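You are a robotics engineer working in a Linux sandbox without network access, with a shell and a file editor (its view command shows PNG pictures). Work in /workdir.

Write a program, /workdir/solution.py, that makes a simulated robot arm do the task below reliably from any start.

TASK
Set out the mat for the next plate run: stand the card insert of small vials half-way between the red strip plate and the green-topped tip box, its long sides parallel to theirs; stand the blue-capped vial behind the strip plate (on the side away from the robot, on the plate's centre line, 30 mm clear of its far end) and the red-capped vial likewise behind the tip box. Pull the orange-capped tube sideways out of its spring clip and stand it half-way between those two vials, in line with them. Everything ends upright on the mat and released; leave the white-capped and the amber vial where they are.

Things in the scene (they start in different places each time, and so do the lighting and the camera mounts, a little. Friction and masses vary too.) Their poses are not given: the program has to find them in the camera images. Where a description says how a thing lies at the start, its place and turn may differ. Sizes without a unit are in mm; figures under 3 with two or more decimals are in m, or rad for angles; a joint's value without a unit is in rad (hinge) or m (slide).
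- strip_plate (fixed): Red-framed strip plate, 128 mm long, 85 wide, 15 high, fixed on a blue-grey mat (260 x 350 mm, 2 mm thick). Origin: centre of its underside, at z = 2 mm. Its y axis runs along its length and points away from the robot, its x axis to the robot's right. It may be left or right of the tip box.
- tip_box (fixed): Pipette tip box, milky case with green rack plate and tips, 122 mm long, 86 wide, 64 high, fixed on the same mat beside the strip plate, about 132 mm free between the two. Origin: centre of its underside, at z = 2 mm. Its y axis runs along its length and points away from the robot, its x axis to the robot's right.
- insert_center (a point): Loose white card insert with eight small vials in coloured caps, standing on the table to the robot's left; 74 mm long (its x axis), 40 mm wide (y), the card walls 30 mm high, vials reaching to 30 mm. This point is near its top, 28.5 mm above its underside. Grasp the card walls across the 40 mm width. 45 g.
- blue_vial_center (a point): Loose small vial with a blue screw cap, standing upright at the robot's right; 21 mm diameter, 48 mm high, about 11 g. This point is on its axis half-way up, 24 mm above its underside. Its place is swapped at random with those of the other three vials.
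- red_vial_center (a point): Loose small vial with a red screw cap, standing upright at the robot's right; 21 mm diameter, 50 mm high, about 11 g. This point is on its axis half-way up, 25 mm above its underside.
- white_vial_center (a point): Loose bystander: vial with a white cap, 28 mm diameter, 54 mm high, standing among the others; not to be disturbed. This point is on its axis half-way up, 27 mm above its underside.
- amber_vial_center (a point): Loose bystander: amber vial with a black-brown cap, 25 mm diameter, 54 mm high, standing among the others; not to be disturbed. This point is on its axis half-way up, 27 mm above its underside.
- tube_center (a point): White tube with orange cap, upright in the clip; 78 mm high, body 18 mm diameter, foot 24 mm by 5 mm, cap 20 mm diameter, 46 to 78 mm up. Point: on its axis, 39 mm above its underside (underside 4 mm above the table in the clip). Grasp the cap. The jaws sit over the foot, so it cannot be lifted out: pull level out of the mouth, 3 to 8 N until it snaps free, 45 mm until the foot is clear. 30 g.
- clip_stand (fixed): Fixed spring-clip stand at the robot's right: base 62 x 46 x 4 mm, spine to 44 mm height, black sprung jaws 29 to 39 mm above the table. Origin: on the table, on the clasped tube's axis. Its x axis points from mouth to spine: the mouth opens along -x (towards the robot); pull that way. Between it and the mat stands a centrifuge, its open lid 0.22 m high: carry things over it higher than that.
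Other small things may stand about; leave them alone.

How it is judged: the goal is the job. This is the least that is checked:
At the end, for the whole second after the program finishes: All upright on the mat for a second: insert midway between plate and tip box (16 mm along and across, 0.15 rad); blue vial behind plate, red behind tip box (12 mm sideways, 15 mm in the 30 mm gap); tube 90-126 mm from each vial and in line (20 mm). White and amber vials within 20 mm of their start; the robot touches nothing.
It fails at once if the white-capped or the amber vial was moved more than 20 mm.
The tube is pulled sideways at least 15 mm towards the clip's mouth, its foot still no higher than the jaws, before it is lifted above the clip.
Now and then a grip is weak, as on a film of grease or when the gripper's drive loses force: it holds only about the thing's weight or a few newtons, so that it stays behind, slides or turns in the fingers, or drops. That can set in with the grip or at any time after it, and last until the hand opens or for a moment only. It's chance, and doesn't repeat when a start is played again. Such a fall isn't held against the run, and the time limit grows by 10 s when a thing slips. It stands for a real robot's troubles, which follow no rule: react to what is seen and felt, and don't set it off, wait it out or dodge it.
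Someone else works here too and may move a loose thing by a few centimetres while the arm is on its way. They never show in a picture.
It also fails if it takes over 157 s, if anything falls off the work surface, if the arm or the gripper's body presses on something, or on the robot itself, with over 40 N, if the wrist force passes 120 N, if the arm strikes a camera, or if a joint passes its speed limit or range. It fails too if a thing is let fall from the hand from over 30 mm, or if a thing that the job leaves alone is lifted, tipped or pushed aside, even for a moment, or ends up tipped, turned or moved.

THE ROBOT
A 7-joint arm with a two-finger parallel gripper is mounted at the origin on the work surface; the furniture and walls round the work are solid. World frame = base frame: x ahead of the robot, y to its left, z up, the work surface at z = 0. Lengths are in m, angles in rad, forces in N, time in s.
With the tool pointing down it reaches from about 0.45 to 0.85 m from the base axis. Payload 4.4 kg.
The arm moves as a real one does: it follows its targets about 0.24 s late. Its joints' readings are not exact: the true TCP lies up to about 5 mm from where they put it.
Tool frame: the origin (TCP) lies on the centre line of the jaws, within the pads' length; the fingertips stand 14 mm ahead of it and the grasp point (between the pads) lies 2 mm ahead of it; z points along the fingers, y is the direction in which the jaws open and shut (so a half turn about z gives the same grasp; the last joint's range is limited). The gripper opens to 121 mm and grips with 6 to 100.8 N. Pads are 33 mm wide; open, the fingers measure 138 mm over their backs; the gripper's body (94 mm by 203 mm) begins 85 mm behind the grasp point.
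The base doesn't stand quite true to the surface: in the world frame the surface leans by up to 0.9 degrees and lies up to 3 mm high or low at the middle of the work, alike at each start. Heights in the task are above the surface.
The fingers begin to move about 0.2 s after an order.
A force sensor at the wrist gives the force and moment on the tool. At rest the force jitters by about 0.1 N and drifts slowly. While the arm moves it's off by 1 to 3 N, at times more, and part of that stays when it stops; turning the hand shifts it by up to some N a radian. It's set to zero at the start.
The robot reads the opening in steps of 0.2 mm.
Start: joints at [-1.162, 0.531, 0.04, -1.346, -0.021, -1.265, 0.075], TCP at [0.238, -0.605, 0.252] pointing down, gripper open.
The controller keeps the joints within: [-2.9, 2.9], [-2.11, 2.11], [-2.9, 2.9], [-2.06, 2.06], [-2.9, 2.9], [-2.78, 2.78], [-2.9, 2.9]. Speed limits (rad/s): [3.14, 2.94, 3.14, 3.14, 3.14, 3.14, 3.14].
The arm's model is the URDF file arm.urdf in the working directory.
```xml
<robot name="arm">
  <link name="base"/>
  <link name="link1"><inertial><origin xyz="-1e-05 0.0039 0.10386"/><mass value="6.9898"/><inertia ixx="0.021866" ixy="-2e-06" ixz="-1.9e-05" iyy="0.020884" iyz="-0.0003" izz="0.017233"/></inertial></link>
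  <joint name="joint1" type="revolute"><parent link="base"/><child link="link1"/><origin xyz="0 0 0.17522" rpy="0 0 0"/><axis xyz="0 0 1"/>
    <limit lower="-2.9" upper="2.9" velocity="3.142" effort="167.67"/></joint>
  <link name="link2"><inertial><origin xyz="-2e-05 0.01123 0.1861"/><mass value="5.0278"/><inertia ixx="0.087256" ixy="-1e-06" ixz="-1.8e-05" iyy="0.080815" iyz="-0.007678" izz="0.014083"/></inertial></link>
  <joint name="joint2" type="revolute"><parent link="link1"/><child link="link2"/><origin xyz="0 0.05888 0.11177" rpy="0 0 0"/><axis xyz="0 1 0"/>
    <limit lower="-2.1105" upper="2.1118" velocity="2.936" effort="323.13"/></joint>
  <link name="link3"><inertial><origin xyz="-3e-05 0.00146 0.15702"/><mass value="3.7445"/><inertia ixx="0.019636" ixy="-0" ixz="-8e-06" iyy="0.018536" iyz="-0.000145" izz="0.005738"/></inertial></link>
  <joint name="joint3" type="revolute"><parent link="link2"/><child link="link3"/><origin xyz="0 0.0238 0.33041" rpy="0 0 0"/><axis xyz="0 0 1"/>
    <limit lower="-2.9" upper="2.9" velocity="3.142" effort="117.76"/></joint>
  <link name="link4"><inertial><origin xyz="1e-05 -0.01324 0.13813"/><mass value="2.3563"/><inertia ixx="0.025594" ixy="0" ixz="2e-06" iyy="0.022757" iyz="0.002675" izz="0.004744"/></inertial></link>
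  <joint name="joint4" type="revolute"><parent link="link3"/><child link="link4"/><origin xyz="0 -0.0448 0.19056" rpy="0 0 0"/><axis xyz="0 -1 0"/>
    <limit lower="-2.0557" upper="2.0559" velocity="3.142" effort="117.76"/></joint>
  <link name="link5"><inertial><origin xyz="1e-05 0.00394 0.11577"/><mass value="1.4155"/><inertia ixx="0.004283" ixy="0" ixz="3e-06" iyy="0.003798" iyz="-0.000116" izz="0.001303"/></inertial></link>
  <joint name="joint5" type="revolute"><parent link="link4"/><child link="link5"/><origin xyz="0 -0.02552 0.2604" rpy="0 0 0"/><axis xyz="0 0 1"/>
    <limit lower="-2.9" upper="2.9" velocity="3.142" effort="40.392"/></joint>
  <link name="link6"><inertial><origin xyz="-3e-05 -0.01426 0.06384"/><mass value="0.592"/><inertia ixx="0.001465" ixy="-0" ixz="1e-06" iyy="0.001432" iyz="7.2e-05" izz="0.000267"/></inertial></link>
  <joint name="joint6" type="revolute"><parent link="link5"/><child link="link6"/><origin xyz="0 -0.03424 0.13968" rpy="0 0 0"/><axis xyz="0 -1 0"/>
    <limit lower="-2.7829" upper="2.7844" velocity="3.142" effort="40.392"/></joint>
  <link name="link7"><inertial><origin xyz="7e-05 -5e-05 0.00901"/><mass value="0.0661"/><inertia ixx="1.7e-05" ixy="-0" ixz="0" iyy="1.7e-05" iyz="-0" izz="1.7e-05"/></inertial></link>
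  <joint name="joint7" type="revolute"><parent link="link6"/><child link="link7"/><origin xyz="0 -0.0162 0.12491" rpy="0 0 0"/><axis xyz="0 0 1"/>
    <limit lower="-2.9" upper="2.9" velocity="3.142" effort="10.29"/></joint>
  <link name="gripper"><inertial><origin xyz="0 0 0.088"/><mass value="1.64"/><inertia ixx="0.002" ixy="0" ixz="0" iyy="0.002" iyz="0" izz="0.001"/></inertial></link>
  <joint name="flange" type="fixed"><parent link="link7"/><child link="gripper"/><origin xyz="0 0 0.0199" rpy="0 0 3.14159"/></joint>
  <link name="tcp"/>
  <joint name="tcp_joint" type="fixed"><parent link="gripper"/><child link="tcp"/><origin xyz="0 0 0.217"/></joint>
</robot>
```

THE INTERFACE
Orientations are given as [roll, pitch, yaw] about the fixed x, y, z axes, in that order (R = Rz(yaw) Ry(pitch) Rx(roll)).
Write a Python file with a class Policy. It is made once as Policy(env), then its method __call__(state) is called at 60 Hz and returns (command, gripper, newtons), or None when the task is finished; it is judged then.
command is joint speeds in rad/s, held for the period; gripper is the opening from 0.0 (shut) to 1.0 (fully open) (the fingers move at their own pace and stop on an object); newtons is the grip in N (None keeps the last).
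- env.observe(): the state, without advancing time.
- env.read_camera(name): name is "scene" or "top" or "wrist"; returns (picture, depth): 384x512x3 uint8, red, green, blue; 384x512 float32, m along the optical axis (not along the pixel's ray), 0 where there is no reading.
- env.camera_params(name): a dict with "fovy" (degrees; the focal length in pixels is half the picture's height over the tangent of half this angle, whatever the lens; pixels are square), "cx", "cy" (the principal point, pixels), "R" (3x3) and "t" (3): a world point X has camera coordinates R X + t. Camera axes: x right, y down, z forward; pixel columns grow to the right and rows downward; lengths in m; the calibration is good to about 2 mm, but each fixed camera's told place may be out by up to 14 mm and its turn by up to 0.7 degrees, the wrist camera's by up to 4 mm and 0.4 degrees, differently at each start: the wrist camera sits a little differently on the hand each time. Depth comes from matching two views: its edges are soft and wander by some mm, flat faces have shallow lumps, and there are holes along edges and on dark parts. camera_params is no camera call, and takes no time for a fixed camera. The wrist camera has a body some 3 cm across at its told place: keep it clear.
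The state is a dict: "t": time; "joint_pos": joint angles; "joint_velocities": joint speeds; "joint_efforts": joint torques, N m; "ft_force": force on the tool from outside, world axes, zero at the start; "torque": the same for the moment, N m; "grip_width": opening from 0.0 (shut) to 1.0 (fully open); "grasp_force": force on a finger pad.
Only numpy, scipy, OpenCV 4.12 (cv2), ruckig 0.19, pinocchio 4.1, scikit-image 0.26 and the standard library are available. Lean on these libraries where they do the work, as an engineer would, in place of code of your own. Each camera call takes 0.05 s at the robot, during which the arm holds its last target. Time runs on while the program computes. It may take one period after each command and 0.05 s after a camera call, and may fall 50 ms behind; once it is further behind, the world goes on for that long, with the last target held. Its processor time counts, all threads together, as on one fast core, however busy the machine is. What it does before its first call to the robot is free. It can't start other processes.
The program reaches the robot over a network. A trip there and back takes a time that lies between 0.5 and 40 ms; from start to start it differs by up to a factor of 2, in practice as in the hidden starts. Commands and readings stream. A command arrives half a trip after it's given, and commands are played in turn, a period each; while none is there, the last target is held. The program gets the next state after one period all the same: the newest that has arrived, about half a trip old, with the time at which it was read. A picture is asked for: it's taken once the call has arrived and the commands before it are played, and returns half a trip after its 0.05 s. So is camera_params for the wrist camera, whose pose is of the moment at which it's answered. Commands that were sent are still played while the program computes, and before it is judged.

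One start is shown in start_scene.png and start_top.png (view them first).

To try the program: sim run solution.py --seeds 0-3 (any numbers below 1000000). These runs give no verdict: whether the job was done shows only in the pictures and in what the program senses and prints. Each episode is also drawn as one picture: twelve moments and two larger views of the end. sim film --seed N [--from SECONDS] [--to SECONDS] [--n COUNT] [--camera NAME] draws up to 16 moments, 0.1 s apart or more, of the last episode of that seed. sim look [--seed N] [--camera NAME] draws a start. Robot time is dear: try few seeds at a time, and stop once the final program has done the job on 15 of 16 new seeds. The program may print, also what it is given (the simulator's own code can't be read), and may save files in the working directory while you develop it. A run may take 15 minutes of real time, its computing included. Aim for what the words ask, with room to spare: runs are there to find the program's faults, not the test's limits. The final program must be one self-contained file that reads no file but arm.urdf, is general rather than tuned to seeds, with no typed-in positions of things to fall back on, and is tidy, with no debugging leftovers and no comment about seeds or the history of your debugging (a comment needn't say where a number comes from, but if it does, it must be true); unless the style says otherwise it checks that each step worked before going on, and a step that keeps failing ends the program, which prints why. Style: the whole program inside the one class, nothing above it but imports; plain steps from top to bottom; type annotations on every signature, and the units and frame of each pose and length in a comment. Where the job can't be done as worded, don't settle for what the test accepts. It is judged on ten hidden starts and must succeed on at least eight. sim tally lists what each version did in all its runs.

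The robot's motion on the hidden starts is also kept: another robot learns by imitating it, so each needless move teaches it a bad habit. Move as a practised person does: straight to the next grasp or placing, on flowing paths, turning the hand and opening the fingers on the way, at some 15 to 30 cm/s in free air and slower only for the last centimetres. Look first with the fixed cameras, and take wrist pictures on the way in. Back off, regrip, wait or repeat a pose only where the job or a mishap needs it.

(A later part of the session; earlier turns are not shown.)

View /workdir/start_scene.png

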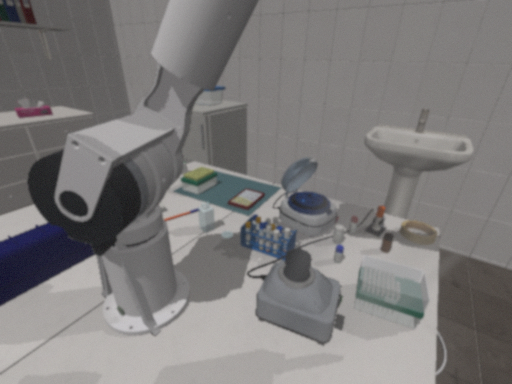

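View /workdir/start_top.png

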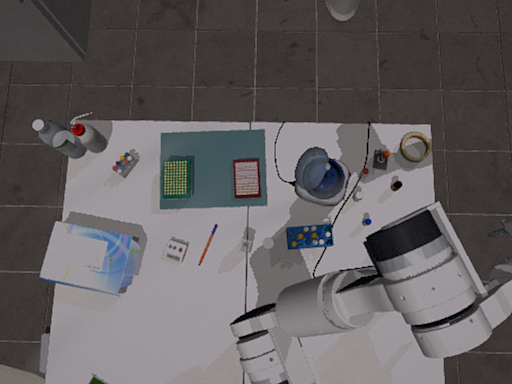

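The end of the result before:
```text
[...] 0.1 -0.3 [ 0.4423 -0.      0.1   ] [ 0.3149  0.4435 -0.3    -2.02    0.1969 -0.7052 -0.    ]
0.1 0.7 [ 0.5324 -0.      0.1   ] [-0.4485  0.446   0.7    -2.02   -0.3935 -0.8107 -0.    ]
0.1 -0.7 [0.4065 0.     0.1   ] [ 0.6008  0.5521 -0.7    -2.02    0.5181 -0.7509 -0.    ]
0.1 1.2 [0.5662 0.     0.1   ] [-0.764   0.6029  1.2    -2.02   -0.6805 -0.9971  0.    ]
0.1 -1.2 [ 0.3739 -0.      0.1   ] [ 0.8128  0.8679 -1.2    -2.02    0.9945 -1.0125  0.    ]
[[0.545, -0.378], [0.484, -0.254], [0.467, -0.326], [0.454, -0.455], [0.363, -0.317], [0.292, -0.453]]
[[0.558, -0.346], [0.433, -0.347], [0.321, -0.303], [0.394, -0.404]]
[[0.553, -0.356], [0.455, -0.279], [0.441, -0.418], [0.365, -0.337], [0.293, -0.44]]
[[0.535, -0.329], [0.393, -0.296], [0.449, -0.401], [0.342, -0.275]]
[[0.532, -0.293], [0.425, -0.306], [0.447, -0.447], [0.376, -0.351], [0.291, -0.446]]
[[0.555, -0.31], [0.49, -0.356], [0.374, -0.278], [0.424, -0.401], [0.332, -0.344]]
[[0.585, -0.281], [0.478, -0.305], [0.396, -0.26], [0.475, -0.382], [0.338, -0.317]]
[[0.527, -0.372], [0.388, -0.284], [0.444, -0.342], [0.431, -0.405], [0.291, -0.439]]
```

```bash
cd /workdir; cat > solution.py <<'E'
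from collections import deque
from collections.abc import Generator
from dataclasses import dataclass, field
from typing import Any

import cv2
import numpy as np
import pinocchio as pin
import ruckig
from scipy.interpolate import BSpline
from scipy.optimize import least_squares


class Policy:
    """Sets out the mat: two vials, the tube from its clip, then the card insert."""

    Steps = Generator[None, None, Any]  # yields once per control period

    PERIOD = 1 / 60
    EXPOSURE_LEAD = 0.05
    CRUISE = 0.28
    FULL_OPENING = 0.121
    FINGERTIP = 0.014
    PAD_HALF_WIDTH = 0.0165
    PULL = 0.052
    TRIES = 4
    CELL = 0.004
    MAP_CORNER = np.array([0.0, -0.8])
    MAP_SHAPE = (225, 400)
    HUES = {"red": (170, 6), "orange": (7, 19), "blue": (108, 128), "green": (55, 86)}

    class Failure(Exception):
        """The job cannot go on."""

    @dataclass
    class Thing:
        name: str
        colour: str
        width: float
        height: float
        grip_height: float
        force: float
        xy: np.ndarray | None = None
        floor: float = 0.0
        heading: float = 0.0
        clipped: bool = False
        placed: bool = False

    @dataclass
    class Fixture:
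        name: str
        colour: str
        size: np.ndarray
        height: float
        pose: np.ndarray | None = None
        edges: list[np.ndarray] = field(default_factory=list)

    @dataclass
    class View:
        camera: str
        hsv: np.ndarray
        xyz: np.ndarray
        height: np.ndarray
        seen: np.ndarray
        steep: np.ndarray
        local: np.ndarray | None
        table: np.ndarray

    def __init__(self, env: Any) -> None:
        self.env = env
        self.model = pin.buildModelFromUrdf("arm.urdf")
        self.data = self.model.createData()
        self.tcp = self.model.getFrameId("tcp")
        self.blue = self.Thing("blue vial", "blue", 0.021, 0.048, 0.028, 20.0)
        self.red = self.Thing("red vial", "red", 0.021, 0.050, 0.030, 20.0)
        self.tube = self.Thing("tube", "orange", 0.020, 0.078, 0.062, 40.0, clipped=True)
        self.insert = self.Thing("insert", "red", 0.040, 0.055, 0.022, 30.0)
        self.plate = self.Fixture("strip plate", "red", np.array([0.128, 0.085]), 0.015)
        self.box = self.Fixture("tip box", "green", np.array([0.122, 0.086]), 0.064)
        self.heights = np.zeros(self.MAP_SHAPE, np.float32)
        self.shift = np.zeros(2)
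        self.history = deque(maxlen=30)
        self.rays = {}
        self.opening, self.force = self.FULL_OPENING, 20.0
        self.held = None
        self.planner = ruckig.Ruckig(7, self.PERIOD)
        self.steps = self._job()

    def __call__(self, state: dict) -> tuple[np.ndarray, float, float] | None:
        self._note(state)
        self.speeds = np.zeros(7)
        try:
            next(self.steps)
        except StopIteration:
            return None
        except self.Failure as reason:
            print(f"Stopped: {reason}.")
            return None
        return self.speeds, self.opening / self.FULL_OPENING, self.force

    # ---- The job

    def _job(self) -> Steps:
        self._survey()
        vials = sorted((self.blue, self.red), key=lambda v: np.inf if v.xy is None else np.linalg.norm(v.xy - self.pose[:2]))
        for thing in (*vials, self.tube, self.insert):
            yield from self._set_out(thing)
        yield from self._withdraw()
        print("Done.")

    def _survey(self) -> None:
        self.joints = np.array(self.state["joint_pos"])
        tool = self._tool(self.joints)
        self.pose = np.r_[tool.translation, pin.rpy.matrixToRpy(tool.rotation)[2], 0.0, self.joints[2]]
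        self.cameras = {name: self.env.camera_params(name) for name in ("top", "scene", "wrist")}
        wrist = self.cameras["wrist"]
        self.mount = tool.inverse() * pin.SE3(np.array(wrist["R"]), np.array(wrist["t"])).inverse()
        self._calibrate_on_fingers(self._look("wrist"))
        top = self._look("top")
        self.table = top.table
        for fixture in (self.plate, self.box):
            self._find_fixture(top, fixture)
        for thing in (self.blue, self.red, self.tube, self.insert):
            self._sight(top, thing)

    def _set_out(self, thing: Thing) -> Steps:
        for _ in range(self.TRIES):
            yield from self._locate(thing)
            if not (yield from self._reach(thing)):
                continue
            if not (yield from self._grip(thing)):
                continue
            if not (yield from self._carry(thing)):
                continue
            if (yield from self._release(thing)):
                return
        raise self.Failure(f"the {thing.name} was not set out in {self.TRIES} tries")

    def _locate(self, thing: Thing) -> Steps:
        if thing.xy is None:
            for camera in ("top", "scene"):
                if self._sight(self._look(camera), thing):
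                    return
                yield
            raise self.Failure(f"the {thing.name} is nowhere to be seen")

    def _reach(self, thing: Thing) -> Steps:
        opening = thing.width + 0.020
        for _ in range(self.TRIES):
            self._erase(thing)
            goal = self._choose(self._grasps(thing), opening)
            route = self._route(goal, thing.floor + thing.height + self.FINGERTIP + 0.02, opening)
            self._set_off(route)
            marks = [0.22, 0.14, 0.085, 0.04, 0.003]
            sighted = 0
            while self._advance():
                yield
                if self.travelled > self.lift_off:
                    self.opening = opening
                if self.remaining < marks[0] if marks else False:
                    marks = [m for m in marks if m < self.remaining]
                    if not self._sight(self._look("wrist"), thing):
                        continue
                    sighted += 1
                    self._erase(thing)
                    goal = self._choose(self._grasps(thing), opening, self.goal)
                    if not self._retarget(goal):
                        break
            else:
                if sighted:
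                    return True
                thing.xy = None
                return False
            yield from self._halt()
        return False

    def _grip(self, thing: Thing) -> Steps:
        self.opening, self.force = 0.0, thing.force
        widths = deque(maxlen=5)
        for tick in range(90):
            yield
            widths.append(self.width)
            if tick > 18 and np.ptp(widths) < 0.0003:
                break
        if abs(self.width - thing.width) < 0.005:
            self.held, self.held_width = thing, self.width
            self.hang = self._tool(self.state["joint_pos"]).translation[2] - thing.floor
            return True
        print(f"The fingers missed the {thing.name}.")
        yield from self._open(thing.width + 0.02)
        return False

    def _carry(self, thing: Thing) -> Steps:
        opening = thing.width + 0.018
        self.mat_floor = self._table_z(self._destination(thing)[:2]) + 0.002
        goal = self._choose(self._placings(thing), opening)
        lead = None
        if thing.clipped:
            lead = -self.PULL * np.array([np.cos(thing.heading), np.sin(thing.heading)])
        self._set_off(self._route(goal, goal[2] + 0.04, opening, lead), 0.008)
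        marks = [0.34, 0.24, 0.15, 0.08]
        pushes = deque(maxlen=20)
        while self._advance():
            yield
            if self.width < self.held_width - 0.005:
                print(f"The {thing.name} slipped out of the fingers.")
                yield from self._halt()
                self.held, thing.xy = None, None
                yield from self._open(opening)
                return False
            if self.remaining < marks[0] if marks else False:
                marks = [m for m in marks if m < self.remaining]
                self._sight_mat(self._look("wrist"), thing)
                self._retarget(self._choose(self._placings(thing), opening, self.goal))
            pushes.append(self.state["ft_force"][2])
            if self.remaining < 0.03 and pushes[-1] - np.median(pushes) > 4:
                break
        thing.clipped = False
        return True

    def _release(self, thing: Thing) -> Steps:
        yield from self._open(thing.width + 0.018)
        self.held = None
        thing.xy = self.pose[:2].copy()
        thing.placed = True
        self._sight(self._look("wrist"), thing)
        top = self._look("top")
        for other in (self.blue, self.red, self.tube, self.insert):
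            if not other.placed:
                self._sight(top, other)
        self._stamp(thing, thing.height)
        return True

    def _withdraw(self) -> Steps:
        goal = self.pose + [0, 0, 0.12, 0, 0, 0]
        self._set_off(np.linspace(self.pose, goal, 20), 0.1)
        while self._advance():
            yield
        for _ in range(15):
            yield

    def _open(self, opening: float) -> Steps:
        self.opening, start = opening, self.width
        for _ in range(60):
            yield
            if self.width > min(start + 0.005, opening - 0.002):
                return
        raise self.Failure("the fingers do not open")

    # ---- Where the hand has to be

    def _destination(self, thing: Thing) -> np.ndarray:
        if thing is self.insert:
            return (self.plate.pose + self.box.pose) / 2
        if thing is self.tube:
            return np.r_[(self.blue.xy + self.red.xy) / 2, 0.0]
        fixture = self.plate if thing is self.blue else self.box
        heading = fixture.pose[2]
        return fixture.pose + (fixture.size[0] / 2 + 0.030 + thing.width / 2) * np.array([np.cos(heading), np.sin(heading), 0])

    def _grasps(self, thing: Thing) -> np.ndarray:
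        if thing is self.insert:
            yaws, pitches = thing.heading + np.pi * np.arange(-2, 3), (0, -0.2, 0.2, -0.4, 0.4)
        elif thing.clipped:
            yaws, pitches = thing.heading + np.pi * np.arange(-1.5, 2), (0,)
        else:
            yaws, pitches = self.pose[3] * 0 + np.radians(np.arange(-180, 180, 15)), (0,)
        return self._poses(thing.xy, thing.floor + thing.grip_height, yaws, pitches)

    def _placings(self, thing: Thing) -> np.ndarray:
        x, y, heading = self._destination(thing)
        yaws = heading + (np.pi * np.arange(-1, 2) if thing is self.insert else np.radians(np.arange(-180, 180, 15)))
        poses = self._poses(np.array([x, y]), self.mat_floor + self.hang - 0.002, yaws, (self.pose[4],))
        poses[:, 2] = self.mat_floor + self.hang - 0.002
        return poses

    def _poses(self, xy: np.ndarray, z: float, yaws: np.ndarray, pitches: tuple) -> np.ndarray:
        poses = np.array([[*xy, z + self.PAD_HALF_WIDTH * abs(np.sin(p)), yaw, p, 0.0] for p in pitches for yaw in yaws])
        wrist = poses[:, :3] - 0.362 * self._rotations(poses)[:, :, 2] - [0, 0, 0.287]
        span = np.linalg.norm(wrist, axis=1)
        poses[:, 5] = -np.clip((0.518 - span) / 0.1, 0, 1.2)
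        usable = (span > 0.40) & (span < 0.88) & (np.abs(poses[:, 3] - np.arctan2(xy[1], xy[0])) < 2.2)
        if not usable.any():
            raise self.Failure(f"the place {xy.round(3)} is out of reach")
        return poses[usable]

    def _choose(self, poses: np.ndarray, opening: float, current: np.ndarray | None = None) -> np.ndarray:
        hand = self._hand_points(opening, 0.0)
        room = np.zeros(len(poses))
        for margin in (0.0, 0.004, 0.008, 0.012, 0.020):
            room[self._least_z(poses, hand, margin) < poses[:, 2] + 0.004] = margin + 0.004
        crowding = np.interp(room, [0, 0.004, 0.008, 0.012, 0.016, 0.024], [12, 6, 3, 1.2, 0.4, 0])
        azimuth = np.arctan2(poses[0, 1], poses[0, 0])
        if current is None:
            cost = 0.6 * np.abs(poses[:, 3] - self.pose[3]) + 0.3 * (poses[:, 3] - azimuth) ** 2 + 5 * np.abs(poses[:, 4])
        else:
            change = np.abs(poses[:, 3:5] - current[3:5]).sum(axis=1)
            cost = 3 * change + 1.5 * (change > change.min() + 1e-6)
        self.room = room[np.argmin(cost + crowding)]
        return poses[np.argmin(cost + crowding)]

    def _hand_points(self, opening: float, load: float) -> np.ndarray:
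        def block(xs: Any, ys: Any, zs: Any) -> np.ndarray:
            return np.stack(np.meshgrid(xs, ys, zs), axis=-1).reshape(-1, 3)
        across = opening / 2 + np.array([0.002, 0.009])
        parts = [block(np.linspace(-0.0165, 0.0165, 5), np.r_[across, -across], [self.FINGERTIP, -0.02]),
                 block(np.linspace(-0.065, 0.030, 7), np.linspace(-0.102, 0.102, 15), [-0.083]),
                 block([-0.035, 0.030], np.linspace(-0.102, 0.102, 9), [-0.15, -0.22]),
                 block([0.05, 0.07, 0.09], [-0.043, -0.023, -0.003], [-0.178])]
        if load:
            half = 0.037 if self.held is self.insert else 0.012
            parts.append(block(np.linspace(-half, half, 5), [-0.012, 0, 0.012], [load]))
        return np.vstack(parts)

    def _least_z(self, poses: np.ndarray, hand: np.ndarray, margin: float) -> np.ndarray:
        size = 2 * round(margin / self.CELL) + 1
        heights = cv2.dilate(self.heights, cv2.getStructuringElement(cv2.MORPH_ELLIPSE, (size, size)))
        offsets = hand @ self._rotations(poses).transpose(0, 2, 1)
        under = heights[self._cells(poses[:, None, :2] + offsets[..., :2])]
        return (np.where(under > 0.009, under, -0.01) - offsets[..., 2]).max(axis=1) + self._table_z(poses[:, :2])

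    @staticmethod
    def _rotations(poses: np.ndarray) -> np.ndarray:
        return np.array([pin.rpy.rpyToMatrix(np.pi, pose[4], pose[3]) for pose in poses])

    # ---- Motion

    def _route(self, goal: np.ndarray, hover: float, opening: float, lead: np.ndarray | None = None) -> np.ndarray:
        start, head = self.pose.copy(), [self.pose]
        if lead is not None:
            start[:2] += lead
            bend = np.linspace(0, np.pi / 2, 8)[:, None]
            way = np.r_[lead / np.linalg.norm(lead), 0, 0, 0, 0]
            head += list(start + 0.008 * ((np.sin(bend) - 1) * way + (1 - np.cos(bend)) * np.eye(6)[2]))
        shares = np.linspace(0, 1, 41)

        def between(share: np.ndarray) -> np.ndarray:
            turn = np.clip(share / 0.95, 0, 1)
            turn = turn * turn * (3 - 2 * turn)
            return start + np.c_[share, share, share, turn, turn, turn] * (goal - start)

        hand = self._hand_points(max(opening, self.width), self.hang if self.held else 0.0)
        ends = self._least_z(between(shares[[0, -1]]), hand, 0.012) + 0.015
        floor = self._least_z(between(shares), hand, 0.024) + 0.035
        rises = ends[0] > start[2] or self.held is not None
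        z_from = max(ends[0], start[2] + 0.02) if rises else start[2]
        z_to = max(hover, ends[1])
        distance = np.linalg.norm(goal[:2] - start[:2])
        floor = np.minimum(floor, np.minimum(z_from + 8 * shares * distance, z_to + 8 * (1 - shares) * distance) - 1e-6)
        basis = BSpline.design_matrix(np.linspace(0, 1, 81), [0, 0, 0, 0.5, 1, 1, 1], 2).toarray()
        share = basis[:, 2] + basis[:, 3]
        bow = min(0.07, 0.4 * distance)
        ups, downs = np.meshgrid(np.arange(0, 0.36, 0.015), np.arange(0, 0.36, 0.015))
        controls = np.stack([np.full(ups.size, z_from), z_from + bow * rises + ups.ravel(), z_to + bow + downs.ravel(), np.full(ups.size, z_to)])
        arches = basis @ controls
        intrusion = np.clip(np.interp(share, shares, floor)[:, None] - arches, 0, None).max(axis=0)
        length = np.hypot(np.diff(arches, axis=0), distance * np.diff(share)[:, None]).sum(axis=0)
        arch = between(share)
        arch[:, 2] = arches[:, np.argmin(length + 100 * intrusion)]
        self.lift_off = z_from - start[2]
        self.descent = z_to - goal[2]
        self.pulling = 0.0 if lead is None else self.PULL
        return np.vstack([head, arch, goal])

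    def _set_off(self, route: np.ndarray, landing: float = 0.04) -> None:
        steps = np.linalg.norm(np.diff(route, axis=0) * [1, 1, 1, 0.15, 0.25, 0.15], axis=1)
        self.route, self.stations = route, np.r_[0, np.cumsum(steps)]
        self.goal, self.landing = route[-1].copy(), landing
        self.travelled, self.remaining = 0.0, self.stations[-1]
        self.motion, self.next_motion = ruckig.InputParameter(7), ruckig.OutputParameter(7)
        self.motion.synchronization = ruckig.Synchronization.No
        self.motion.max_acceleration = [0.7, 0.5, 0.5, 0.5, 3, 2, 2]
        self.motion.max_jerk = [6, 4, 4, 4, 20, 15, 15]
        self.motion.current_position = [0.0] * 7
        self.motion.target_position = [self.stations[-1]] + [0.0] * 6

    def _advance(self) -> bool:
        speed = min(self.CRUISE, self.landing + 2.5 * self.remaining, 0.07 + 3.0 * max(self.travelled - self.pulling, 0))
        self.motion.max_velocity = [speed, 0.12, 0.12, 0.12, 1.0, 0.6, 0.6]
        if self.motion.control_interface == ruckig.ControlInterface.Position:
            offset = self.goal - self.route[-1]
            pending = np.abs(offset - self.motion.current_position[1:]) @ [1, 1, 0, 0.04, 0.1, 0]
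            stop = self.stations[-1] - (self.descent if pending > 0.006 and self.remaining > self.descent - 0.02 else 0)
            self.motion.target_position = [max(stop, self.travelled), *offset]
        result = self.planner.update(self.motion, self.next_motion)
        self.next_motion.pass_to_input(self.motion)
        self.travelled, *offset = self.next_motion.new_position
        self.remaining = self.stations[-1] - self.travelled
        self._command(np.array([np.interp(self.travelled, self.stations, axis) for axis in self.route.T]) + offset)
        if result == ruckig.Result.Finished:
            yield_more = self.remaining > 1e-4 and self.motion.control_interface == ruckig.ControlInterface.Position
            return yield_more or bool(self.speeds.any() and np.abs(self.speeds).max() > 1e-4)
        return True

    def _retarget(self, goal: np.ndarray) -> bool:
        change = np.abs(goal - self.goal) @ [1, 1, 0, 0.04, 0.1, 0]
        if change > 0.008 and self.remaining < self.descent + 0.01:
            return False
        self.goal = goal
        return True

    def _halt(self) -> Steps:
        self.motion.control_interface = ruckig.ControlInterface.Velocity
        while self._advance():
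            yield

    def _command(self, pose: np.ndarray) -> None:
        joints = self._solve(pose, self.joints, 2)
        speeds = (joints - self.joints) / self.PERIOD
        if np.abs(speeds).max() > 2.7 or (np.abs(joints) > self.model.upperPositionLimit - 0.01).any():
            raise self.Failure("the path runs into the arm's joint limits")
        self.speeds, self.joints, self.pose = speeds, joints, pose

    def _solve(self, pose: np.ndarray, guess: np.ndarray, rounds: int) -> np.ndarray:
        joints, free = guess.copy(), [0, 1, 3, 4, 5, 6]
        joints[2] = pose[5]
        rotation = pin.rpy.rpyToMatrix(np.pi, pose[4], pose[3])
        for _ in range(rounds):
            tool = self._tool(joints)
            error = np.r_[pose[:3] - tool.translation, pin.log3(rotation @ tool.rotation.T)]
            jacobian = pin.computeFrameJacobian(self.model, self.data, joints, self.tcp, pin.LOCAL_WORLD_ALIGNED)[:, free]
            joints[free] += np.linalg.solve(jacobian.T @ jacobian + 1e-5 * np.eye(6), jacobian.T @ error)
        return joints

    def _tool(self, joints: np.ndarray) -> pin.SE3:
        pin.framesForwardKinematics(self.model, self.data, np.asarray(joints))
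        return self.data.oMf[self.tcp].copy()

    def _note(self, state: dict) -> None:
        self.state, self.width = state, state["grip_width"] * self.FULL_OPENING
        self.history.append(np.r_[state["t"], state["joint_pos"]])

    # ---- Seeing

    def _look(self, camera: str) -> View:
        picture, depth = self.env.read_camera(camera)
        self._note(self.env.observe())
        lens = self.cameras[camera]
        if camera not in self.rays:
            rows, columns = np.indices(depth.shape, np.float32)
            focal = depth.shape[0] / 2 / np.tan(np.radians(lens["fovy"]) / 2)
            self.rays[camera] = np.dstack([(columns - lens["cx"]) / focal, (rows - lens["cy"]) / focal, np.ones_like(rows)]).astype(np.float32)
        depth = np.where(depth > 0, depth, cv2.medianBlur(depth, 5))
        points = self.rays[camera] * depth[..., None]
        times, *angles = np.array(self.history).T
        tool = self._tool(np.array([np.interp(self.state["t"] - self.EXPOSURE_LEAD, times, a) for a in angles]))
        if camera == "wrist":
            eye = tool * self.mount
        else:
            eye = pin.SE3(np.array(lens["R"]), np.array(lens["t"])).inverse()
            eye.translation = eye.translation + np.r_[self.shift * (camera == "top"), 0]
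        xyz = cv2.transform(points, eye.homogeneous[:3])
        local = cv2.transform(points, (tool.inverse() * eye).homogeneous[:3])
        x, y, z = cv2.split(local)
        if camera == "wrist":
            robot = (np.abs(x) < 0.04) & (np.abs(y) < 0.11) & (z < 0.018) & ((np.abs(y) > self.width / 2 - 0.002) | (z < -0.07))
            if self.held:
                robot |= (np.abs(x) < 0.05) & (np.abs(y) < 0.03) & (z < self.hang + 0.02)
        else:
            robot = (xyz[..., 2] > 0.28) | ((np.abs(x) < 0.11) & (np.abs(y) < 0.13) & (z < -0.06))
            robot |= (np.abs(x) < 0.04) & (np.abs(y) < self.width / 2 + 0.035) & (z < 0.03)
        seen = (depth > 0) & ~self._grow(robot & (depth > 0), 3)
        steep = cv2.morphologyEx(depth, cv2.MORPH_GRADIENT, np.ones((3, 3))) > 0.012 + 0.01 * depth
        table = self._fit_table(xyz[::5, ::5][seen[::5, ::5]])
        height = cv2.transform(xyz, np.array([[-table[0], -table[1], 1, -table[2]]]))
        view = self.View(camera, cv2.cvtColor(picture, cv2.COLOR_RGB2HSV), xyz, height, seen, steep, local, table)
        if camera != "scene":
            self._chart(view)
        return view

    def _fit_table(self, points: np.ndarray) -> np.ndarray:
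        plane, terms = np.zeros(3), np.c_[points[:, :2], np.ones(len(points))]
        plane[2] = np.median(points[np.abs(points[:, 2]) < 0.04, 2])
        for tolerance in (0.02, 0.008, 0.004, 0.003):
            on = np.abs(points[:, 2] - terms @ plane) < tolerance
            plane = np.linalg.lstsq(terms[on], points[on, 2], rcond=None)[0]
        return plane

    def _table_z(self, xy: np.ndarray) -> np.ndarray:
        return xy @ self.table[:2] + self.table[2]

    def _cells(self, xy: np.ndarray) -> tuple[np.ndarray, np.ndarray]:
        cells = np.clip(((xy - self.MAP_CORNER) / self.CELL).astype(int), 0, np.array(self.MAP_SHAPE) - 1)
        return cells[..., 0], cells[..., 1]

    def _chart(self, view: View) -> None:
        use = view.seen & (view.height > -0.02)
        if view.camera == "wrist":
            use &= ~view.steep
            use[1::2], use[:, 1::2] = False, False
        fresh = np.full(self.MAP_SHAPE, -1, np.float32)
        np.maximum.at(fresh, self._cells(view.xyz[use][:, :2]), view.height[use])
        self.heights = np.where(fresh > -1, fresh, self.heights)

    def _erase(self, thing: Thing) -> None:
        self._stamp(thing, 0.0, 0.008)

    def _stamp(self, thing: Thing, height: float, margin: float = 0.0) -> None:
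        length = 0.074 if thing is self.insert else thing.width
        centre = (thing.xy - self.MAP_CORNER) / self.CELL - 0.5
        size = (np.array([thing.width, length]) + 2 * margin) / self.CELL
        corners = cv2.boxPoints((tuple(centre[::-1]), tuple(size), -np.degrees(thing.heading)))
        cv2.fillConvexPoly(self.heights, np.round(corners).astype(np.int32), height)

    @staticmethod
    def _grow(mask: np.ndarray, pixels: int) -> np.ndarray:
        return cv2.dilate(mask.astype(np.uint8), np.ones((2 * pixels + 1,) * 2, np.uint8)) > 0

    @staticmethod
    def _blobs(mask: np.ndarray, least: int) -> list[tuple[np.ndarray, np.ndarray]]:
        count, labels, stats, _ = cv2.connectedComponentsWithStats(mask.astype(np.uint8))
        blobs = []
        for label, (left, top, wide, high, area) in enumerate(stats):
            if label and area >= least:
                rows, columns = np.nonzero(labels[top:top + high, left:left + wide] == label)
                blobs.append((rows + top, columns + left))
        return blobs

    def _coloured(self, view: View, colour: str) -> np.ndarray:
        low, high = self.HUES[colour]
        hue, saturation, value = cv2.split(view.hsv)
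        hues = (hue >= low) & (hue <= high) if low < high else (hue >= low) | (hue <= high)
        return hues & (saturation > 120) & (value > 35)

    @staticmethod
    def _distance(view: View, xy: np.ndarray) -> np.ndarray:
        return cv2.magnitude(view.xyz[..., 0] - float(xy[0]), view.xyz[..., 1] - float(xy[1]))

    def _floor(self, view: View, xy: np.ndarray) -> float | None:
        ring = view.seen & (self._distance(view, xy) < 0.055) & (np.abs(view.height) < 0.004)
        return float(np.median(view.height[ring]) + xy @ view.table[:2] + view.table[2]) if ring.sum() > 50 else None

    def _calibrate_on_fingers(self, view: View) -> None:
        x, y, z = cv2.split(view.local)
        finger = (np.abs(x) < 0.03) & (np.abs(np.abs(y) - self.width / 2) < 0.018) & (z > -0.06) & (z < 0.0) & ~view.steep
        pad = finger & (np.abs(view.hsv[..., 0].astype(int) - 102) < 9) & (view.hsv[..., 1] > 55)
        side = finger & ~self._grow(pad, 1)
        pad &= ~self._grow(~pad, 1)
        faces = [y[pad & (y * sign > 0)] for sign in (-1, 1)]
        if min(side.sum(), *map(len, faces)) < 20:
            raise self.Failure("the wrist camera does not see the fingers")
        error = [np.median(x[side]) - self.PAD_HALF_WIDTH, (np.median(faces[0]) + np.median(faces[1])) / 2, 0]
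        self.mount.translation = self.mount.translation - error

    @staticmethod
    def _rectangle(xy: np.ndarray) -> tuple[np.ndarray, np.ndarray]:
        centre, size, degrees = cv2.minAreaRect(np.ascontiguousarray(xy, np.float32))
        heading = np.radians(degrees) + (np.pi / 2 if size[0] < size[1] else 0)
        return np.r_[centre, (heading + np.pi / 2) % np.pi - np.pi / 2], np.sort(size)[::-1]

    @staticmethod
    def _fit_rectangle(edge: np.ndarray, size: np.ndarray, guess: np.ndarray, loss: str) -> tuple[np.ndarray, float]:
        edge = edge[::len(edge) // 300 + 1]

        def misfit(fit: np.ndarray) -> np.ndarray:
            cos, sin = np.cos(fit[2]), np.sin(fit[2])
            outside = np.abs((edge - fit[:2]) @ np.array([[cos, -sin], [sin, cos]])) - size / 2
            return np.r_[outside.max(axis=1) - fit[3], (fit[:3] - guess) * [0.1, 0.1, 0.02], 3 * fit[3]]

        fit = least_squares(misfit, np.r_[guess, 0], loss=loss, f_scale=0.0015, x_scale=[1, 1, 20, 1], max_nfev=20, xtol=1e-4)
        return fit.x[:3], float(np.mean(np.abs(fit.fun) < 0.002))

    def _find_fixture(self, view: View, fixture: Fixture) -> None:
        mask = self._coloured(view, fixture.colour) & view.seen & (np.abs(view.height - fixture.height) < 0.02)
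        best = 0.025
        for blob in self._blobs(self._grow(mask, 1), 100):
            pose, size = self._rectangle(view.xyz[blob][mask[blob], :2])
            if np.abs(size - fixture.size).sum() < best and abs(pose[2]) < np.pi / 4:
                best, fixture.pose = np.abs(size - fixture.size).sum(), pose
        if fixture.pose is None:
            raise self.Failure(f"the {fixture.name} is nowhere to be seen")

    def _sight_mat(self, view: View, thing: Thing) -> None:
        for fixture, other in ((self.plate, self.box), (self.box, self.plate)):
            distance = self._distance(view, fixture.pose[:2])
            raised = view.seen & (view.height > 0.002 + 0.7 * fixture.height) & (distance < 0.11)
            blobs = [b for b in self._blobs(raised, 500) if distance[b].min() < 0.04]
            if not blobs:
                continue
            top = np.zeros(raised.shape, np.uint8)
            top[max(blobs, key=lambda b: len(b[0]))] = 1
            outline = max(cv2.findContours(top, cv2.RETR_EXTERNAL, cv2.CHAIN_APPROX_NONE)[0], key=len)[:, 0]
            hidden = np.pad(~view.seen[1:-1, 1:-1], 1, constant_values=True)
            rim = outline[:, 1], outline[:, 0]
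            edge = view.xyz[rim][~self._grow(hidden, 2)[rim], :2]
            if len(edge) < 60:
                continue
            pose, share = self._fit_rectangle(np.vstack(fixture.edges[-3:] + [edge]), fixture.size, fixture.pose, "soft_l1")
            if share < 0.5:
                continue
            if not other.edges:
                self.shift += pose[:2] - fixture.pose[:2]
                other.pose[:2] += pose[:2] - fixture.pose[:2]
            fixture.edges.append(edge)
            fixture.pose = pose
        floor = self._floor(view, self._destination(thing)[:2])
        if floor is not None:
            self.mat_floor = floor

    def _sight(self, view: View, thing: Thing) -> bool:
        found = self._find_insert(view) if thing is self.insert else self._find_cap(view, thing)
        if found is None:
            return False
        if thing.xy is not None and not thing.placed:
            self._erase(thing)
        thing.xy = found[:2]
        if thing is self.insert:
            thing.heading = found[2]
        floor = self._floor(view, thing.xy) if view.camera == "wrist" else None
        thing.floor = (float(self._table_z(thing.xy)) if floor is None else floor) + 0.004 * thing.clipped
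        if thing.clipped and view.camera == "wrist":
            self._sight_clip(view, thing)
        return True

    def _find_cap(self, view: View, thing: Thing) -> np.ndarray | None:
        close = view.camera == "wrist"
        mask = self._coloured(view, thing.colour) & view.seen & (np.abs(view.height - thing.height) < 0.03)
        if thing.xy is not None:
            mask &= self._distance(view, thing.xy) < 0.1
        hidden = self._grow(~view.seen, 1)
        best, found = 0.55, None
        for blob in self._blobs(mask, 30 if close else 6):
            heights, xy = view.height[blob], view.xyz[blob][:, :2]
            top = np.percentile(heights, 85)
            face = xy[heights > top - (0.002 if close else 0.008)]
            centre, radius = cv2.minEnclosingCircle(face)
            if abs(top - thing.height) > 0.014 or not 0.003 < radius < 0.017 or hidden[blob].mean() > 0.12:
                continue
            centre = np.array(centre) if close else face.mean(axis=0).astype(float)
            distance = self._distance(view, centre)
            ring = view.seen & (distance > 0.022) & (distance < 0.04)
            free = np.mean(view.height[ring] < thing.height - 0.035)
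            if free > best:
                best, found = free, centre
        return found

    def _find_insert(self, view: View) -> np.ndarray | None:
        mask = view.seen & (view.height > 0.02)
        if self.insert.xy is not None:
            mask &= self._distance(view, self.insert.xy) < 0.14
        caps = self._coloured(view, "red") | self._coloured(view, "blue")
        hidden = self._grow(~view.seen, 1)
        for blob in self._blobs(self._grow(mask, 1), 100):
            heights = view.height[blob][mask[blob]]
            top = np.percentile(heights, 95)
            if abs(top - self.insert.height) > 0.015 or caps[blob].mean() < 0.04:
                continue
            pose, size = self._rectangle(view.xyz[blob][mask[blob]][heights > top - 0.012, :2])
            self.dbg = size, top
            if np.abs(size - [0.071, 0.036]).max() < (0.006 if view.camera == "wrist" else 0.012):
                return pose
        return None

    def _sight_clip(self, view: View, thing: Thing) -> None:
        rise = cv2.blur(view.xyz[..., 2], (3, 3)) - (thing.floor - 0.004)
        base = rise > 0.002
        edge = base & self._grow(~base, 1) & ~self._grow(~view.seen | (rise > 0.008), 2) & (self._distance(view, thing.xy) < 0.045)
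        if edge.sum() < 40:
            return
        fits = [self._fit_rectangle(view.xyz[edge][:, :2], np.array([0.062, 0.046]), np.r_[thing.xy, heading], "cauchy") for heading in (-0.3, 0.3)]
        pose, share = max(fits, key=lambda fit: fit[1])
        self.dbg = pose, share, edge.sum()
        if share > 0.5:
            thing.heading = pose[2]
E
cat > devtail.py <<'E'


import pickle, time, os
Base = Policy
class Policy(Base):
    def __init__(s, env):
        super().__init__(env); s.log=[]; s.views=[]; s.dbg=None; s.ev=[]
    def P(s,*a):
        with np.printoptions(precision=4,suppress=True,linewidth=200): print(f"{s.state['t']:.2f}",*a)
    def __call__(s, st):
        t0=time.process_time()
        try: r=super().__call__(st)
        except Exception:
            import traceback; print(traceback.format_exc()); r=None
        s.log.append((st,s.pose.copy(),s.opening,time.process_time()-t0,getattr(s,'remaining',0)))
        if r is None:
            for c in ('wrist','top'): s._look(c)
            k=len(os.listdir('runs')); pickle.dump((s.log,s.views,s.heights,s.mount.homogeneous,s.cameras),open(f'runs/r{k}.pkl','wb')); print('saved',k)
        return r
    def _look(s,c):
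        env=s.env; outer=s
        class E:
            def read_camera(e,n): e.r=env.read_camera(n); return e.r
            def observe(e): return env.observe()
        s.env=e=E()
        try: v=super()._look(c)
        finally: s.env=env
        s.views.append((s.state['t'],c,e.r,np.array(s.history),s.width,s.held.name if s.held else None,getattr(s,'hang',0)))
        return v
    def _sight(s,v,th,*a,**k):
        s.dbg=None; old=th.xy; r=super()._sight(v,th,*a,**k)
        if VERB or (r and old is not None and np.linalg.norm(old-th.xy)>.02): s.P('sight',v.camera,th.name,r,th.xy,f'fl {th.floor:.4f} hd {th.heading:.3f} z {s._tool(s.state["joint_pos"]).translation}',s.dbg or '')
        return r
    def _sight_mat(s,v,th):
        r=super()._sight_mat(v,th)
        if VERB: s.P('mat',s.plate.pose,len(s.plate.edges),s.box.pose,len(s.box.edges),round(s.mat_floor,4))
        return r
    def _set_off(s,route,*a,**k):
        super()._set_off(route,*a,**k)
        if VERB: s.P('go',route[-1],f'len {s.remaining:.2f} top {route[:,2].max():.3f} room {getattr(s,"room",0)}')
VERB=1
E
mkdir -p runs; cat > r.sh <<'E'
#!/bin/bash
cat solution.py devtail.py $2 > dev.py; sim run dev.py --seeds $1
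E
chmod +x r.sh; ./r.sh 0
```

```text
seed 0: ran (20.16 s, 0.06 s of it while the program computed)
  peaks (forces smoothed over 0.04 s; joint_speed as a share of its limit): {'wrist_N': 93.5, 'joint_speed': 0.21}
  printed:
    0.11 sight top blue vial True [0.4986 0.4684] fl 0.0113 hd 0.000 z [ 0.23792874 -0.60451747  0.25176703] 
    0.11 sight top red vial True [ 0.484  -0.3144] fl 0.0064 hd 0.000 z [ 0.23792874 -0.60451747  0.25176703] 
    0.11 sight top tube True [ 0.5592 -0.3692] fl 0.0108 hd 0.000 z [ 0.23792874 -0.60451747  0.25176703] 
    0.11 sight top insert True [0.5094 0.4791] fl 0.0115 hd 0.301 z [ 0.23792874 -0.60451747  0.25176703] (array([0.067 , 0.0331]), np.float32(0.05208983))
    0.11 go [ 0.484  -0.3144  0.0364 -1.0472  0.     -0.    ] len 0.49 top 0.252 room 0.024
    1.50 sight wrist red vial True [ 0.4787 -0.3194] fl -0.0001 hd 0.000 z [ 0.3774556  -0.44269299  0.20093052] 
    1.83 sight wrist red vial True [ 0.4786 -0.3192] fl -0.0004 hd 0.000 z [ 0.42403076 -0.38739858  0.17520825] 
    2.09 sight wrist red vial True [ 0.4789 -0.3192] fl -0.0006 hd 0.000 z [ 0.45493568 -0.35003019  0.14323261] 
    2.34 sight wrist red vial True [ 0.4789 -0.3187] fl -0.0006 hd 0.000 z [ 0.47547764 -0.3253905   0.10321297] 
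    2.85 sight wrist red vial True [ 0.4795 -0.3187] fl -0.0005 hd 0.000 z [ 0.47928784 -0.3194887   0.04324529] 
    3.47 go [ 0.5852  0.2459  0.0419 -0.4533  0.     -0.    ] len 0.88 top 0.292 room 0.016
    5.83 mat [ 0.4525  0.051  -0.1429] 0 [ 0.4855  0.2652 -0.1915] 0 0.006
    6.24 mat [ 0.4525  0.051  -0.1429] 0 [ 0.4855  0.2652 -0.1915] 0 0.0057
    6.61 mat [ 0.4525  0.051  -0.1429] 0 [ 0.4855  0.2652 -0.1915] 0 0.0056
    6.92 mat [ 0.4525  0.051  -0.1429] 0 [ 0.4855  0.2652 -0.1915] 0 0.0055
    8.57 sight wrist red vial True [0.5848 0.2455] fl 0.0059 hd 0.000 z [0.58604762 0.24603386 0.03584357] 
    8.62 sight top blue vial False [0.4986 0.4684] fl 0.0113 hd 0.000 z [0.58583308 0.24593204 0.0354686 ] 
    8.62 sight top tube True [ 0.56   -0.3699] fl 0.0108 hd 0.000 z [0.58583308 0.24593204 0.0354686 ] 
    8.62 sight top insert False [0.5094 0.4791] fl 0.0115 hd 0.301 z [0.58583308 0.24593204 0.0354686 ] (array([0.0536, 0.032 ]), np.float32(0.053717356))
    8.62 go [ 0.4986  0.4684  0.0393 -0.2618  0.     -0.    ] len 0.45 top 0.174 room 0.0
    9.88 sight wrist blue vial False [0.4986 0.4684] fl 0.0113 hd 0.000 z [0.56217765 0.31166043 0.17049168] 
    10.22 sight wrist blue vial False [0.4986 0.4684] fl 0.0113 hd 0.000 z [0.5329765  0.38607674 0.17091134] 
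    10.47 sight wrist blue vial False [0.4986 0.4684] fl 0.0113 hd 0.000 z [0.51376193 0.43425335 0.15155903] 
    10.72 sight wrist blue vial True [0.4906 0.4709] fl 0.0021 hd 0.000 z [0.50232994 0.46324388 0.10941557] 
    10.99 go [ 0.4906  0.4709  0.0301 -0.2618  0.     -0.    ] len 0.16 top 0.126 room 0.0
    11.06 sight wrist blue vial True [0.488  0.4706] fl 0.0037 hd 0.000 z [0.49967139 0.46776878 0.0707443 ] 
    11.45 sight wrist blue vial True [0.4917 0.4704] fl 0.0042 hd 0.000 z [0.49703534 0.46786559 0.0718191 ] 
    11.80 sight wrist blue vial True [0.4915 0.4705] fl 0.0037 hd 0.000 z [0.49703122 0.46904444 0.10709921] 
    12.04 sight wrist blue vial True [0.4911 0.4702] fl 0.0025 hd 0.000 z [0.49434904 0.47184804 0.10311427] 
    12.34 sight wrist blue vial True [0.4919 0.4704] fl 0.0037 hd 0.000 z [0.49168361 0.47035272 0.054125  ] 
    The fingers missed the blue vial.
    12.91 go [ 0.4919  0.4704  0.0317 -0.2618  0.     -0.    ] len 0.13 top 0.099 room 0.0
    12.98 sight wrist blue vial False [0.4919 0.4704] fl 0.0037 hd 0.000 z [0.4949415  0.47792962 0.04278856] 
    13.55 sight wrist blue vial True [0.4895 0.4689] fl 0.0037 hd 0.000 z [0.4898561  0.47092107 0.05472086] 
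    13.81 sight wrist blue vial False [0.4895 0.4689] fl 0.0037 hd 0.000 z [0.49246034 0.47190385 0.08364981] 
    14.28 sight wrist blue vial True [0.4892 0.4701] fl 0.0037 hd 0.000 z [0.49076722 0.47056945 0.04523493] 
    The fingers missed the blue vial.
    14.84 go [ 0.4892  0.4701  0.0317 -0.2618  0.     -0.    ] len 0.14 top 0.100 room 0.0
    14.91 sight wrist blue vial False [0.4892 0.4701] fl 0.0037 hd 0.000 z [0.49328753 0.47295898 0.04120618] 
    15.50 sight wrist blue vial False [0.4892 0.4701] fl 0.0037 hd 0.000 z [0.48929779 0.46859139 0.05842943] 
    15.75 sight wrist blue vial False [0.4892 0.4701] fl 0.0037 hd 0.000 z [0.49103792 0.47109916 0.08521577] 
    16.16 sight wrist blue vial False [0.4892 0.4701] fl 0.0037 hd 0.000 z [0.4899446  0.47060412 0.04600513] 
    16.39 sight top blue vial True [ 0.3315 -0.306 ] fl 0.0051 hd 0.000 z [0.49432625 0.47377752 0.04557725] 
    16.39 go [ 0.3315 -0.306   0.0331 -0.2618  0.     -0.5415] len 0.96 top 0.165 room 0.024
    Stopped: the path runs into the arm's joint limits.
    saved 0
seed 0 drawn, picture: /workdir/pics/film_10_0.png
1 run
```

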